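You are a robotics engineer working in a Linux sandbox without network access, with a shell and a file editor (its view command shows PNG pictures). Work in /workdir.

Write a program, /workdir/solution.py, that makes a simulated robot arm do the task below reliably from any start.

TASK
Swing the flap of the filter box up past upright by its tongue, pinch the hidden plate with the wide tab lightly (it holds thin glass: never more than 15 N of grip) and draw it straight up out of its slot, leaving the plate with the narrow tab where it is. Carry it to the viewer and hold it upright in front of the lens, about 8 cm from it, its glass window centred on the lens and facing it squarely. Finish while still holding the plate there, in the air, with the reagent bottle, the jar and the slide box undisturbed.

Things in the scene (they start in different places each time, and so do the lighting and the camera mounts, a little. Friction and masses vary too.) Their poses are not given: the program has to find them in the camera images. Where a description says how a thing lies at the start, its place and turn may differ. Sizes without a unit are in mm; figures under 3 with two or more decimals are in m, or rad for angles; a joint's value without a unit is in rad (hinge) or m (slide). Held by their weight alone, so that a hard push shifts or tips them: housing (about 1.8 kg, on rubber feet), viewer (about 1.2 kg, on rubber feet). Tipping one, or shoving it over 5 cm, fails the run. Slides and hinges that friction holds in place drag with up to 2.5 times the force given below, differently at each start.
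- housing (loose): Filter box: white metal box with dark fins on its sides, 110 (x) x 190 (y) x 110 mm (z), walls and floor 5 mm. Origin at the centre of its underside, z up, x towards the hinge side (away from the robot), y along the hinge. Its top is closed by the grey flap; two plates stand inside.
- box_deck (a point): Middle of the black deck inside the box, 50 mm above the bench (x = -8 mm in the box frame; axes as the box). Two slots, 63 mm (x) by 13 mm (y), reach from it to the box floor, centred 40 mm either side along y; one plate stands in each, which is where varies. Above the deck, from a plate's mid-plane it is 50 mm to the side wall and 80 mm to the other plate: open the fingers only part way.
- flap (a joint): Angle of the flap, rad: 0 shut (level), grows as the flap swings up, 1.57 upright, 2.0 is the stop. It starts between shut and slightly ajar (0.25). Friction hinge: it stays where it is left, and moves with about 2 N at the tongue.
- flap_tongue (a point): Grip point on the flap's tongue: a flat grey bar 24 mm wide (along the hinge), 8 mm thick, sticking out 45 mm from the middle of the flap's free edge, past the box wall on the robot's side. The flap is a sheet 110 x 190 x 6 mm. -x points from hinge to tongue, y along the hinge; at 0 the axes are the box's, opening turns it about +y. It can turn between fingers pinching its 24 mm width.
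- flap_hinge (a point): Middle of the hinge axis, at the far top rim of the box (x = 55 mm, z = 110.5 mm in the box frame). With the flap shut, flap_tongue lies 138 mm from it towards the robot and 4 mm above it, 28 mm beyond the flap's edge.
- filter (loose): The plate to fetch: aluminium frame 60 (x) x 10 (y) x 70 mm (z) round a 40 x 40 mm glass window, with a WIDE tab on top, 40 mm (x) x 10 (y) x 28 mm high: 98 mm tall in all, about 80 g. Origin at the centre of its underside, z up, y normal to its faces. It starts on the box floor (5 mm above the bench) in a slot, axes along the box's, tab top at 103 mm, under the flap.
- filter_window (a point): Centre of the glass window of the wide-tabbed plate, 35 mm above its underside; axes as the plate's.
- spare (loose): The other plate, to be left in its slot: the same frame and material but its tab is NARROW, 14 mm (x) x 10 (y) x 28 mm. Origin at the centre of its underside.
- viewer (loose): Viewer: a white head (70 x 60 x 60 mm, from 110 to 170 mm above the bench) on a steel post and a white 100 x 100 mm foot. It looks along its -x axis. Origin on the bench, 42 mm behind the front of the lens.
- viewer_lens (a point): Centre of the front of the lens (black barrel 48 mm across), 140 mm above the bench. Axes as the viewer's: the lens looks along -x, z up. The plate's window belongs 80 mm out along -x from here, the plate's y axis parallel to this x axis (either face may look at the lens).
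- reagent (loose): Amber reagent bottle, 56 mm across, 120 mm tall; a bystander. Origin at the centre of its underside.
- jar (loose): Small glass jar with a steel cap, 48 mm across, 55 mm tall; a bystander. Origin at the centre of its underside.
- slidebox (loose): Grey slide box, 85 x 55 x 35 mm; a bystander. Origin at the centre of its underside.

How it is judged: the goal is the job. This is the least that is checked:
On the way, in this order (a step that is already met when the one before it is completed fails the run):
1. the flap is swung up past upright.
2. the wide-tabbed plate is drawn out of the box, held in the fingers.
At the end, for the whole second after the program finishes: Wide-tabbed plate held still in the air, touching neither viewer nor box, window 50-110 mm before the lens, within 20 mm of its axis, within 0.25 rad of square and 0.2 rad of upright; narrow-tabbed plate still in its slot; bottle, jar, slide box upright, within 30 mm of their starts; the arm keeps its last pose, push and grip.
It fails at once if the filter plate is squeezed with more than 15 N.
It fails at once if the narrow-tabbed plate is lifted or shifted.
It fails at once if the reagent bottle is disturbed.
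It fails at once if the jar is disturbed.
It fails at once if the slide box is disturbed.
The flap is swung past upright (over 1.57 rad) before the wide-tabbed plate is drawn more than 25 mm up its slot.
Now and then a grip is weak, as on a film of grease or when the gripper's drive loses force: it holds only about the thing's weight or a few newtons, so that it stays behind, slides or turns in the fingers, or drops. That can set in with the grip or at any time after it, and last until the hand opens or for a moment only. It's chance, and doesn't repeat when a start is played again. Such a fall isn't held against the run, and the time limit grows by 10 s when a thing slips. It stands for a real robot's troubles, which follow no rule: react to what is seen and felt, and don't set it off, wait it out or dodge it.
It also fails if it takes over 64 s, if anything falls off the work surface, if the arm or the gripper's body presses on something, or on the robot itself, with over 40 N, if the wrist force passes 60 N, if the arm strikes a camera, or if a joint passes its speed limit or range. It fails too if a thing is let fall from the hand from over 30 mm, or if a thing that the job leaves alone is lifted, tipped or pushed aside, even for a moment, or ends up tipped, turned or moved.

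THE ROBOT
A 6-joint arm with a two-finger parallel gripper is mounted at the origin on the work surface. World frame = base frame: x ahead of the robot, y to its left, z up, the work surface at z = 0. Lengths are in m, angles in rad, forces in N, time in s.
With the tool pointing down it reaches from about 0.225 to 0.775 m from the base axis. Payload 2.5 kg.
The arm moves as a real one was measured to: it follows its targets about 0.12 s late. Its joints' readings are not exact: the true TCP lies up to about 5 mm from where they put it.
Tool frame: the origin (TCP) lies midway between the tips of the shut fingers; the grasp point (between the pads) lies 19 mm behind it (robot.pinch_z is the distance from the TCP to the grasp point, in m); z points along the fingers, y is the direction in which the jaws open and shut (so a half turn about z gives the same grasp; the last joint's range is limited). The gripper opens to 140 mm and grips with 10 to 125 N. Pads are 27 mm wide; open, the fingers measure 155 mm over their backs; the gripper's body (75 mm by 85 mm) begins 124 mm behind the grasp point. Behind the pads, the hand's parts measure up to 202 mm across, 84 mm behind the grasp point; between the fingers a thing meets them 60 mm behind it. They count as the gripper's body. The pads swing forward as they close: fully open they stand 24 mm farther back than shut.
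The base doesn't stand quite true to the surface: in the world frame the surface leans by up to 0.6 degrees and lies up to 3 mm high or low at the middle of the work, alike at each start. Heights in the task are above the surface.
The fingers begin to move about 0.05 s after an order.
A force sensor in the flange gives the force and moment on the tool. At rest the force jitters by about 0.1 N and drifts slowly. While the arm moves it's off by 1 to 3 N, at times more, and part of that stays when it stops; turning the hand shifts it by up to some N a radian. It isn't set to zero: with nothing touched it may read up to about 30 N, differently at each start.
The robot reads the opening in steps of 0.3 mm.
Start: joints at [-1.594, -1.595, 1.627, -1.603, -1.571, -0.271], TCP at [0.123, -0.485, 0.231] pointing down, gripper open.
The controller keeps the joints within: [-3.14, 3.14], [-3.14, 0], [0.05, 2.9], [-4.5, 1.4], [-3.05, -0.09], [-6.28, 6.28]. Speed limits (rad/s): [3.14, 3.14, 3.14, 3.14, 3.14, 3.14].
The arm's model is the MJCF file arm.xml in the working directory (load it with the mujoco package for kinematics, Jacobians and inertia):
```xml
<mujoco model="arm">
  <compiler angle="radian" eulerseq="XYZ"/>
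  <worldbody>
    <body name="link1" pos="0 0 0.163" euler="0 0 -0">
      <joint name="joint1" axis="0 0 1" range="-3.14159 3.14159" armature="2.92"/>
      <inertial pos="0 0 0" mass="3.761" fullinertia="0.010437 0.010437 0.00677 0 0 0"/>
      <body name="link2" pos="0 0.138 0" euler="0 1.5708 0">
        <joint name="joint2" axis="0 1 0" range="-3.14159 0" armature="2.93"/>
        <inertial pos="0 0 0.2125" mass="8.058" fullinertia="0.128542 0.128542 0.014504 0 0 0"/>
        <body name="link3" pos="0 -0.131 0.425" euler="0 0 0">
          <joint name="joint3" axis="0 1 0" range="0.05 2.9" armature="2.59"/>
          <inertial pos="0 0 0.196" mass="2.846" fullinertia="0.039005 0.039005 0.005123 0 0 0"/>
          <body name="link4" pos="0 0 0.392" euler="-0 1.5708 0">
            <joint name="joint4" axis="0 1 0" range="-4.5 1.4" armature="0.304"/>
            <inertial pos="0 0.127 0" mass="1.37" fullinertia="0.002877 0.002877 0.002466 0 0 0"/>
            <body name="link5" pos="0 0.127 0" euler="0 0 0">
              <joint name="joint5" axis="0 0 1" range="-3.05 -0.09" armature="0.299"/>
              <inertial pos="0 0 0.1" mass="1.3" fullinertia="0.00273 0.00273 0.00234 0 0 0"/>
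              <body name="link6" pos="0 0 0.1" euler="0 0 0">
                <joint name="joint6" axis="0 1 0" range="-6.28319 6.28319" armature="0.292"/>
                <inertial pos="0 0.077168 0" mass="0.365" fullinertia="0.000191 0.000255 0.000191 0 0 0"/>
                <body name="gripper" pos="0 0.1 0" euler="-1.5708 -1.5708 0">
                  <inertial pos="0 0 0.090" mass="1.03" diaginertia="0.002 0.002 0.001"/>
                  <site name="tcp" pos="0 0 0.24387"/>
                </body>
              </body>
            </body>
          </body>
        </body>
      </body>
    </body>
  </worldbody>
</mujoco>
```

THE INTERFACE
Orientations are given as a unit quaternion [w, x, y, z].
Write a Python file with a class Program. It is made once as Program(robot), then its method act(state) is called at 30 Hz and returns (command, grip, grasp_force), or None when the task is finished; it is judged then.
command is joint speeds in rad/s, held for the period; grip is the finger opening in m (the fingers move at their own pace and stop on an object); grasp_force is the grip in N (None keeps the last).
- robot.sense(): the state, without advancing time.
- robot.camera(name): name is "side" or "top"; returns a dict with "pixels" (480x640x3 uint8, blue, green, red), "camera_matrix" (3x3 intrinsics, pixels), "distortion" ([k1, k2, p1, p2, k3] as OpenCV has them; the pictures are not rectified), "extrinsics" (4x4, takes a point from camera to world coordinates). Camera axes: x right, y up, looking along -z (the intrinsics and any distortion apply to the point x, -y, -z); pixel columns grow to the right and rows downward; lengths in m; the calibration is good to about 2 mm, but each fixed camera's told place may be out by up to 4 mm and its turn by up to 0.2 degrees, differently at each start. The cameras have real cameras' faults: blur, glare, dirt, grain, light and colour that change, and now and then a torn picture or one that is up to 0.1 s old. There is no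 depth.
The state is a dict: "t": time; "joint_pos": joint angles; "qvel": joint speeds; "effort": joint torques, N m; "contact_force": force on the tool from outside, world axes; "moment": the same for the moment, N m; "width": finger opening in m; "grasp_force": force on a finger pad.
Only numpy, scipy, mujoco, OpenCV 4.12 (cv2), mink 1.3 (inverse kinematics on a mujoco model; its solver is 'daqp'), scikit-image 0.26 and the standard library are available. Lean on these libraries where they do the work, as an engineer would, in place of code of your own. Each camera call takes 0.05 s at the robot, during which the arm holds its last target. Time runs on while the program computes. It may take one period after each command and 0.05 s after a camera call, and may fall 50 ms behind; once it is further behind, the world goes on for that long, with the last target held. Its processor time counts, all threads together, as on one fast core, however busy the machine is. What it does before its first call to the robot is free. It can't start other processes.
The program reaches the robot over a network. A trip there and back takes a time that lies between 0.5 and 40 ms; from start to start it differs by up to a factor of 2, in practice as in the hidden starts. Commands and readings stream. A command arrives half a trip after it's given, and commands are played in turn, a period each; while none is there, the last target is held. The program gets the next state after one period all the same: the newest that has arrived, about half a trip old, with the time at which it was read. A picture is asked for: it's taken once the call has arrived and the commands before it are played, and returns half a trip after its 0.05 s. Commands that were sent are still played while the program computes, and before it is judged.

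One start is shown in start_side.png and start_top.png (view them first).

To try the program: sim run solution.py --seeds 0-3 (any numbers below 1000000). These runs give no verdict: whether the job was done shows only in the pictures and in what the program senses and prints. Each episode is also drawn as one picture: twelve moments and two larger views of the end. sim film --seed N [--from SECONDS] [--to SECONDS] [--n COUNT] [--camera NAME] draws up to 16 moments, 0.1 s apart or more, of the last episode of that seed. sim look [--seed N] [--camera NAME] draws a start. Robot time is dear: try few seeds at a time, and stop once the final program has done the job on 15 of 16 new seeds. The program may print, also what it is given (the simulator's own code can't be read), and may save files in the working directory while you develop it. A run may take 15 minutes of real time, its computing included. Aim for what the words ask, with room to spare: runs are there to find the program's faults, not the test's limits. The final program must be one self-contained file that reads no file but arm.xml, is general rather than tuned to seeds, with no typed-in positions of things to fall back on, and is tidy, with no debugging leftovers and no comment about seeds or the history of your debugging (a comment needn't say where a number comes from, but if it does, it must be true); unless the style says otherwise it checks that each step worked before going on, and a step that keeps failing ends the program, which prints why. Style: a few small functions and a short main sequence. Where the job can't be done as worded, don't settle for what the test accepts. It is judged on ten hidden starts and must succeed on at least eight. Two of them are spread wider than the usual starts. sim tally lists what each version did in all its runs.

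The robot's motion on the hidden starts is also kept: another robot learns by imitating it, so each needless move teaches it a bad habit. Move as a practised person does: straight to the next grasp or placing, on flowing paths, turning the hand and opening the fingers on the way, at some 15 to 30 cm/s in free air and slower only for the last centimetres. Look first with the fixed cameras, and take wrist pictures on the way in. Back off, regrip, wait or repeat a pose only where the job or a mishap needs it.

```bash
cd /workdir; ls -la; cat arm.xml | head -5; sim --help; nproc
```

View /workdir/start_side.png

View /workdir/start_top.png

```text
total 672
drwxr-xr-x  3 agent agent   4096 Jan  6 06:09 .
drwxr-xr-x 23 root  root    4096 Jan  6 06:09 ..
-rw-r--r--  1 agent agent   1910 Jan  1  1970 arm.xml
drwxr-xr-x  2 agent agent   4096 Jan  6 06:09 pics
-rw-r--r--  1 agent agent 427866 Jan  1  1970 start_side.png
-rw-r--r--  1 agent agent 237583 Jan  1  1970 start_top.png
<mujoco model="arm">
  <compiler angle="radian" eulerseq="XYZ"/>
  <worldbody>
    <body name="link1" pos="0 0 0.163" euler="0 0 -0">
      <joint name="joint1" axis="0 0 1" range="-3.14159 3.14159" armature="2.92"/>
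usage: sim [-h] {run,look,film,tally} ...

positional arguments:
  {run,look,film,tally}

options:
  -h, --help            show this help message and exit
4
```

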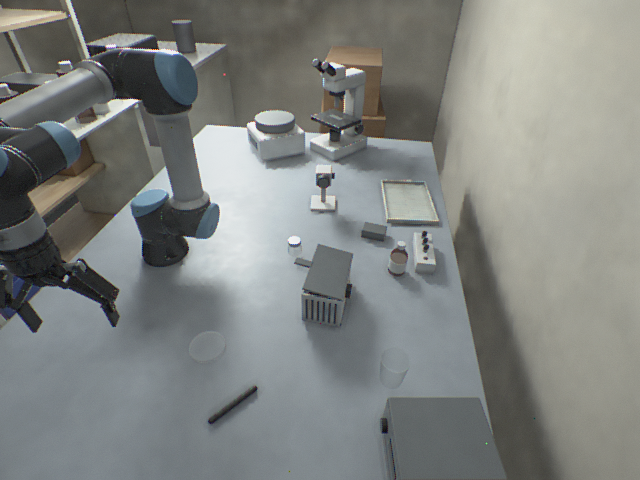

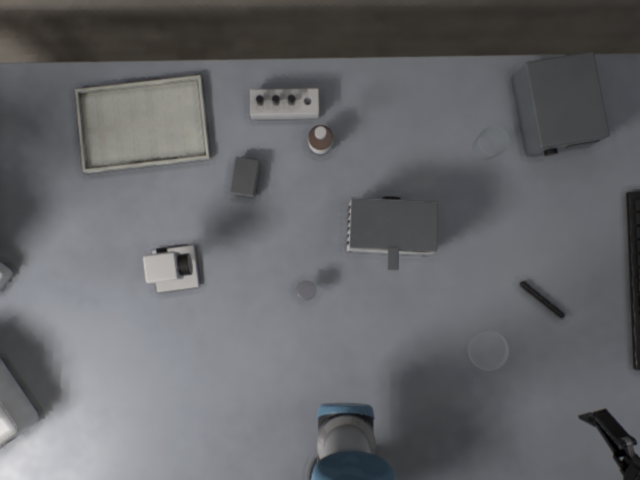

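```bash
cd /workdir; sim run -h; sim look -h; sim film -h; sim tally; ls pics; for s in 1 2; do sim look --seed $s; done; python -V
```

```text
usage: sim run [-h] [--seeds SEEDS] [--film] program

positional arguments:
  program

options:
  -h, --help     show this help message and exit
  --seeds SEEDS
  --film
usage: sim look [-h] [--seed SEED] [--camera CAMERA]

options:
  -h, --help       show this help message and exit
  --seed SEED
  --camera CAMERA
usage: sim film [-h] [--seed SEED] [--from START] [--to STOP] [--n N]
                [--camera CAMERA]

options:
  -h, --help       show this help message and exit
  --seed SEED
  --from START
  --to STOP
  --n N
  --camera CAMERA
no runs yet
picture: /workdir/pics/look_1.png
picture: /workdir/pics/look_2.png
Python 3.13.15
```

View /workdir/pics/look_1.png

View /workdir/pics/look_2.png

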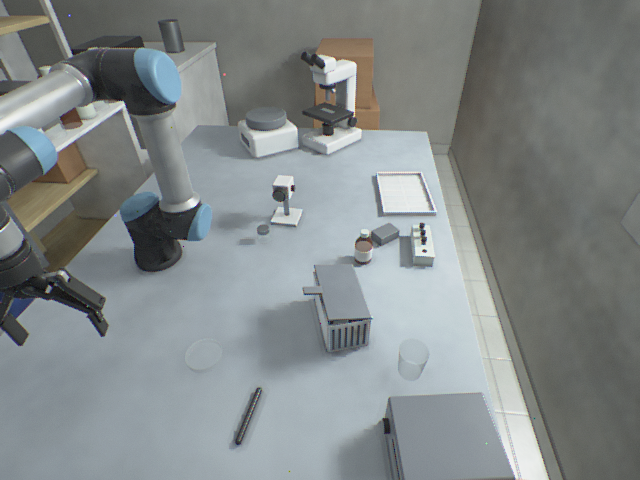

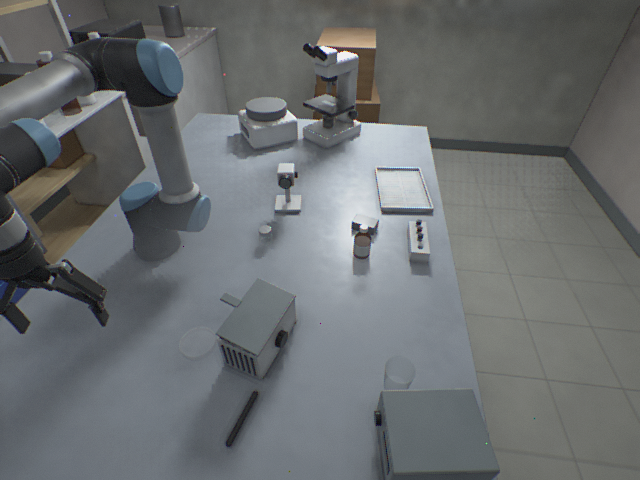

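```bash
cd /workdir; mkdir -p data; cat > capture.py <<'E'
import pickle, time, os
class Program:
    def __init__(s, robot):
        s.r=robot
    def act(s, st):
        d={n:[s.r.camera(n) for _ in range(3)] for n in ('top','side')}
        d['state']=st
        print(st, s.r.pinch_z, [a for a in dir(s.r) if a[0]!='_'])
        for n in ('top','side'):
            print({k:v for k,v in d[n][0].items() if k!='pixels'})
        k=len(os.listdir('data'))
        pickle.dump(d,open(f'data/c{k}.pkl','wb')); print('saved',k)
        return None
E
time sim run capture.py --seeds 0; ls data pics
```

```text
seed 0: ran (1.71 s)
  peaks (forces smoothed over 0.04 s; joint_speed as a share of its limit): {'wrist_N': 0.02, 'joint_speed': 0.0}
  printed:
    {'t': 0.0, 'joint_pos': array([-1.594308, -1.5945  ,  1.6272  , -1.6035  , -1.5708  , -0.271308]), 'qvel': array([ 0.00121804, -0.00053897, -0.00059791, -0.00183565, -0.00085479,
           -0.00018912]), 'effort': array([-1.13642553e-01, -2.27614176e+01, -2.36875779e+01, -2.62862869e+00,
           -1.74590462e-02,  2.71617399e-03]), 'contact_force': array([  5.9708356 ,  10.96271331, -18.32980467]), 'moment': array([ 0.37601676, -0.02817829,  0.10679975]), 'grasp_force': 0.0, 'width': 0.139968} 0.0188 ['MotionError', 'camera', 'pinch_z', 'sense']
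    {'camera_matrix': array([[611.57333333,   0.        , 318.54      ],
           [  0.        , 611.14666667, 244.51333333],
           [  0.        ,   0.        ,   1.        ]]), 'distortion': array([0., 0., 0., 0., 0.]), 'extrinsics': array([[-0.00595883,  0.99693598, -0.0779945 ,  0.45044945],
           [-0.99996878, -0.0055359 ,  0.00563768,  0.03440788],
           [ 0.00518864,  0.07802566,  0.99693785,  1.45023839],
           [ 0.        ,  0.        ,  0.        ,  1.        ]])}
    {'camera_matrix': array([[366.35,   0.  , 321.98],
           [  0.  , 366.46, 233.03],
           [  0.  ,   0.  ,   1.  ]]), 'distortion': array([-0.0326 ,  0.03686, -0.00016, -0.00024, -0.01284]), 'extrinsics': array([[ 0.99031907, -0.09870531,  0.09759819,  0.66885817],
           [ 0.13791213,  0.61981505, -0.7725345 , -0.84987921],
           [ 0.01576043,  0.77851562,  0.62742732,  0.82474137],
           [ 0.        ,  0.        ,  0.        ,  1.        ]])}
    saved 0
1 run
data:
c0.pkl

pics:
look_1.png
look_2.png

real	0m6.831s
user	0m0.035s
sys	0m0.012s
```

```bash
cd /workdir; sed -i '/print(st/d;/print({k/d;/for n in (.top.,.side.):$/d' capture.py; sed -i 's/range(3)/range(2)/' capture.py; cat > capture.py <<'E'
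import pickle, os, uuid
class Program:
    def __init__(s, robot):
        s.r=robot
    def act(s, st):
        d={n:[s.r.camera(n) for _ in range(3)] for n in ('top','side')}
        k=uuid.uuid4().hex[:6]
        pickle.dump(d,open(f'data/t{k}.pkl','wb')); print('saved',k)
        return None
E
sim run capture.py --seeds 1-15 > cap.log; python - <<'E'
import re,os
for s,k in re.findall(r'seed (\d+):.*?saved (\w+)',open('cap.log').read(),re.S): os.rename(f'data/t{k}.pkl',f'data/c{s}.pkl')
import pickle,cv2,numpy as np
for n in('top','side'):
    ims=[pickle.load(open(f'data/c{i}.pkl','rb'))[n][0]['pixels'] for i in range(16)]
    cv2.imwrite(f'pics/all_{n}.png',cv2.resize(np.vstack([np.hstack(ims[i*4:i*4+4]) for i in range(4)]),None,fx=.75,fy=.75,interpolation=cv2.INTER_AREA))
E
ls data
```

View /workdir/pics/all_top.png

View /workdir/pics/all_side.png

```text
c0.pkl
c1.pkl
c10.pkl
c11.pkl
c12.pkl
c13.pkl
c14.pkl
c15.pkl
c2.pkl
c3.pkl
c4.pkl
c5.pkl
c6.pkl
c7.pkl
c8.pkl
c9.pkl
```

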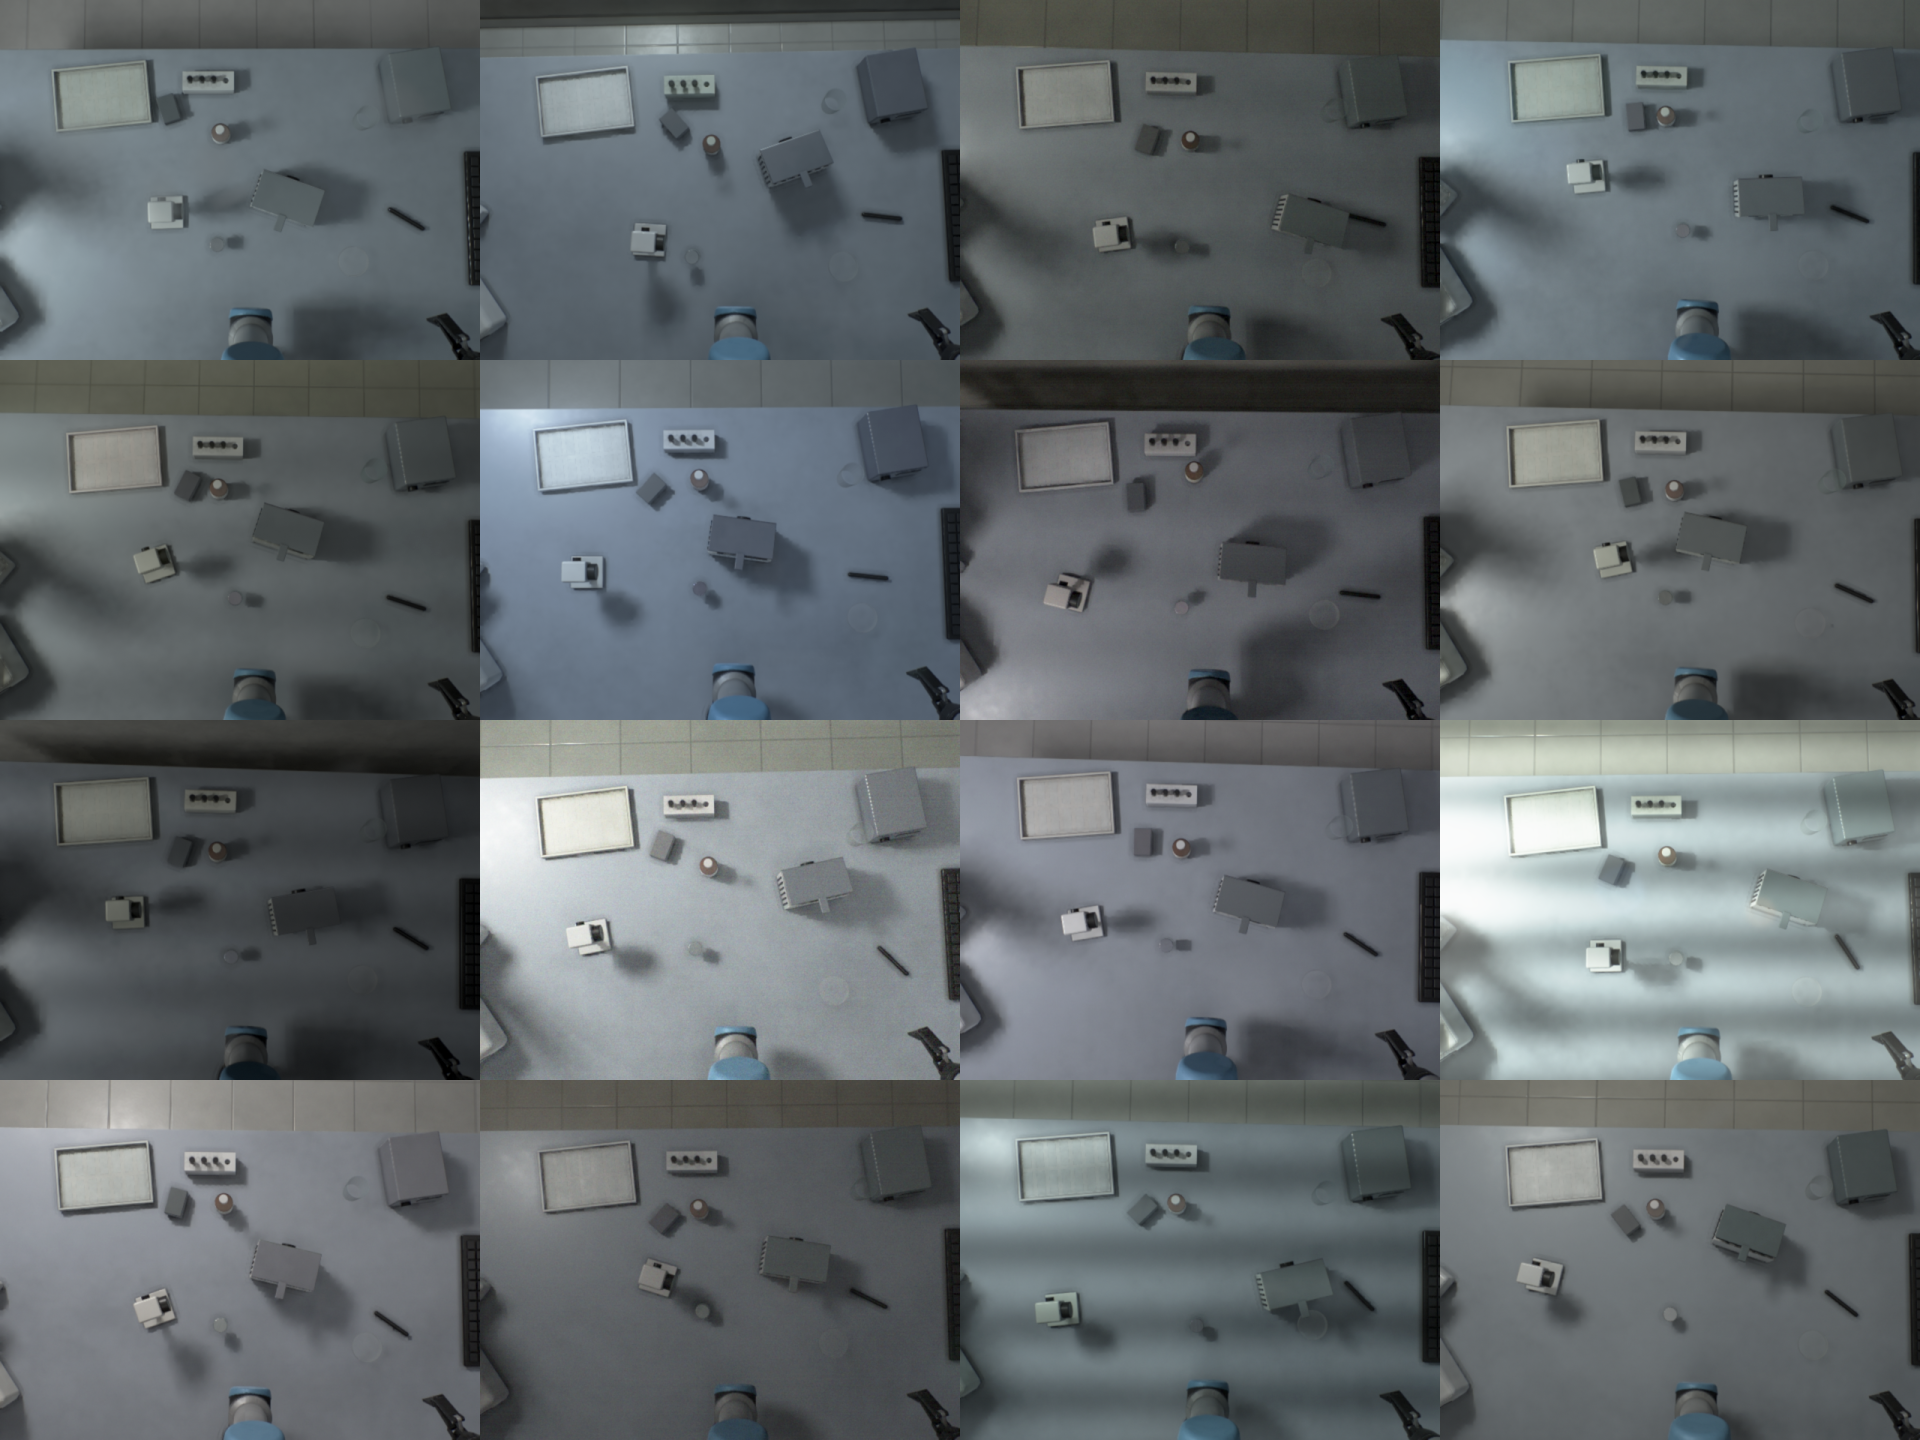

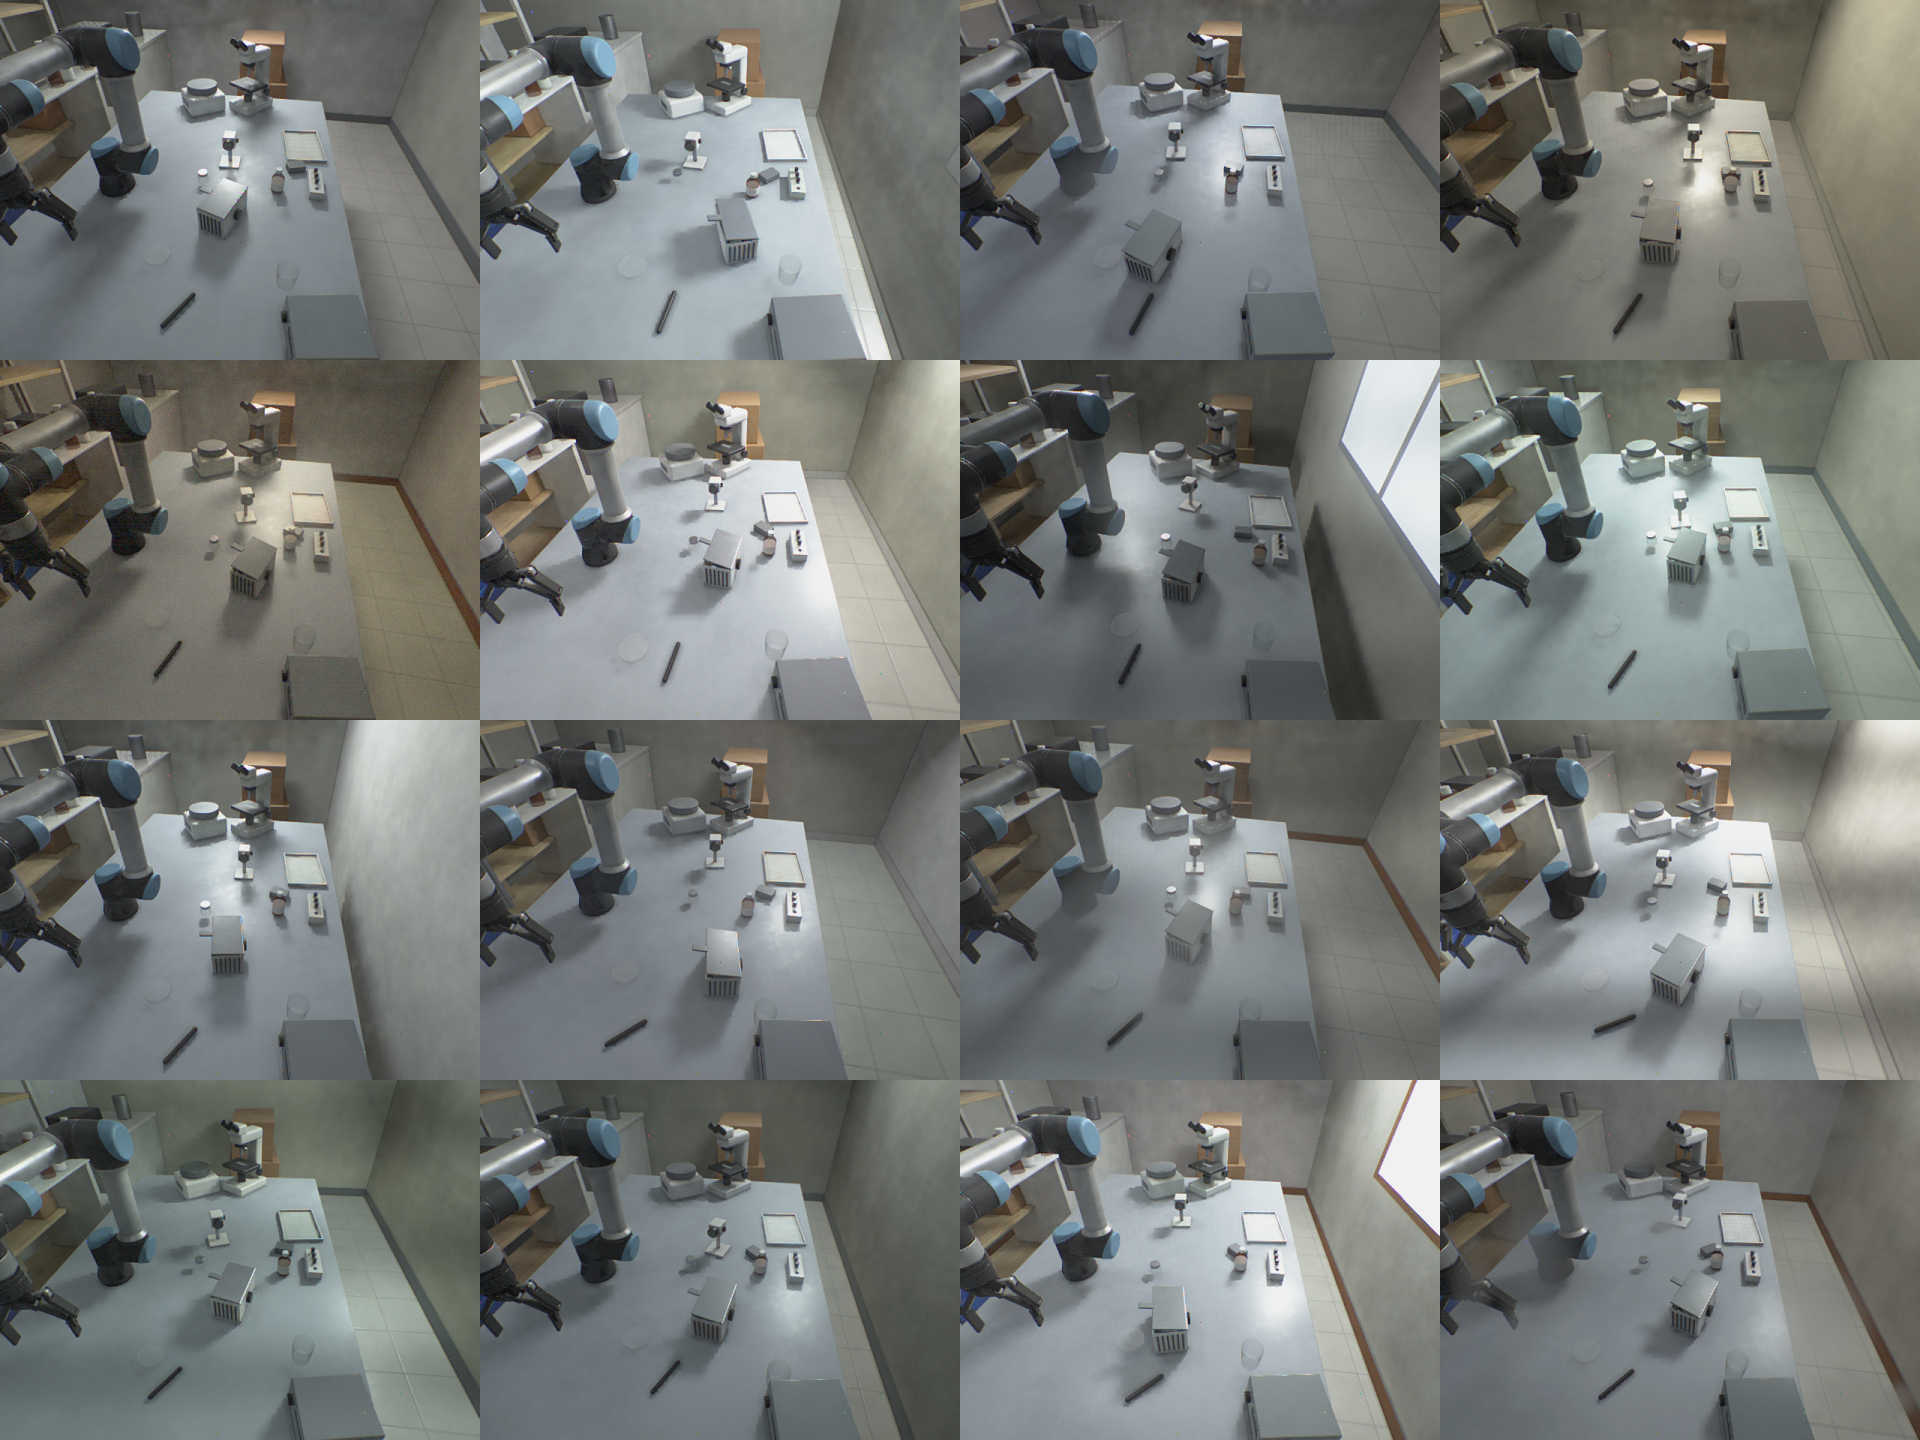

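```bash
cd /workdir; cat > zoom.py <<'E'
import pickle,cv2,numpy as np
def crop(i,n,c,h,f):
    d=pickle.load(open(f'data/c{i}.pkl','rb'))[n]
    im=np.mean([x['pixels'] for x in d],0)[c[1]-h:c[1]+h,c[0]-h:c[0]+h]
    im=(im-im.min())/(im.max()-im.min())*255
    return cv2.resize(im,(480,480),interpolation=cv2.INTER_CUBIC).clip(0,255).astype('uint8')
r1=[crop(1,'top',(420,212),65,0),crop(1,'side',(340,305),60,0),crop(1,'top',(225,322),40,0),crop(1,'side',(286,200),35,0)]
r2=[crop(2,'top',(465,298),65,0),crop(2,'side',(258,330),60,0),crop(5,'top',(138,283),40,0),crop(5,'side',(314,180),35,0)]
r3=[crop(9,'top',(445,218),65,0),crop(9,'side',(325,322),60,0),crop(13,'top',(238,264),40,0),crop(13,'side',(317,208),35,0)]
cv2.imwrite('pics/z.png',np.vstack([np.hstack(r) for r in(r1,r2,r3)]))
E
python zoom.py
```

View /workdir/pics/z.png

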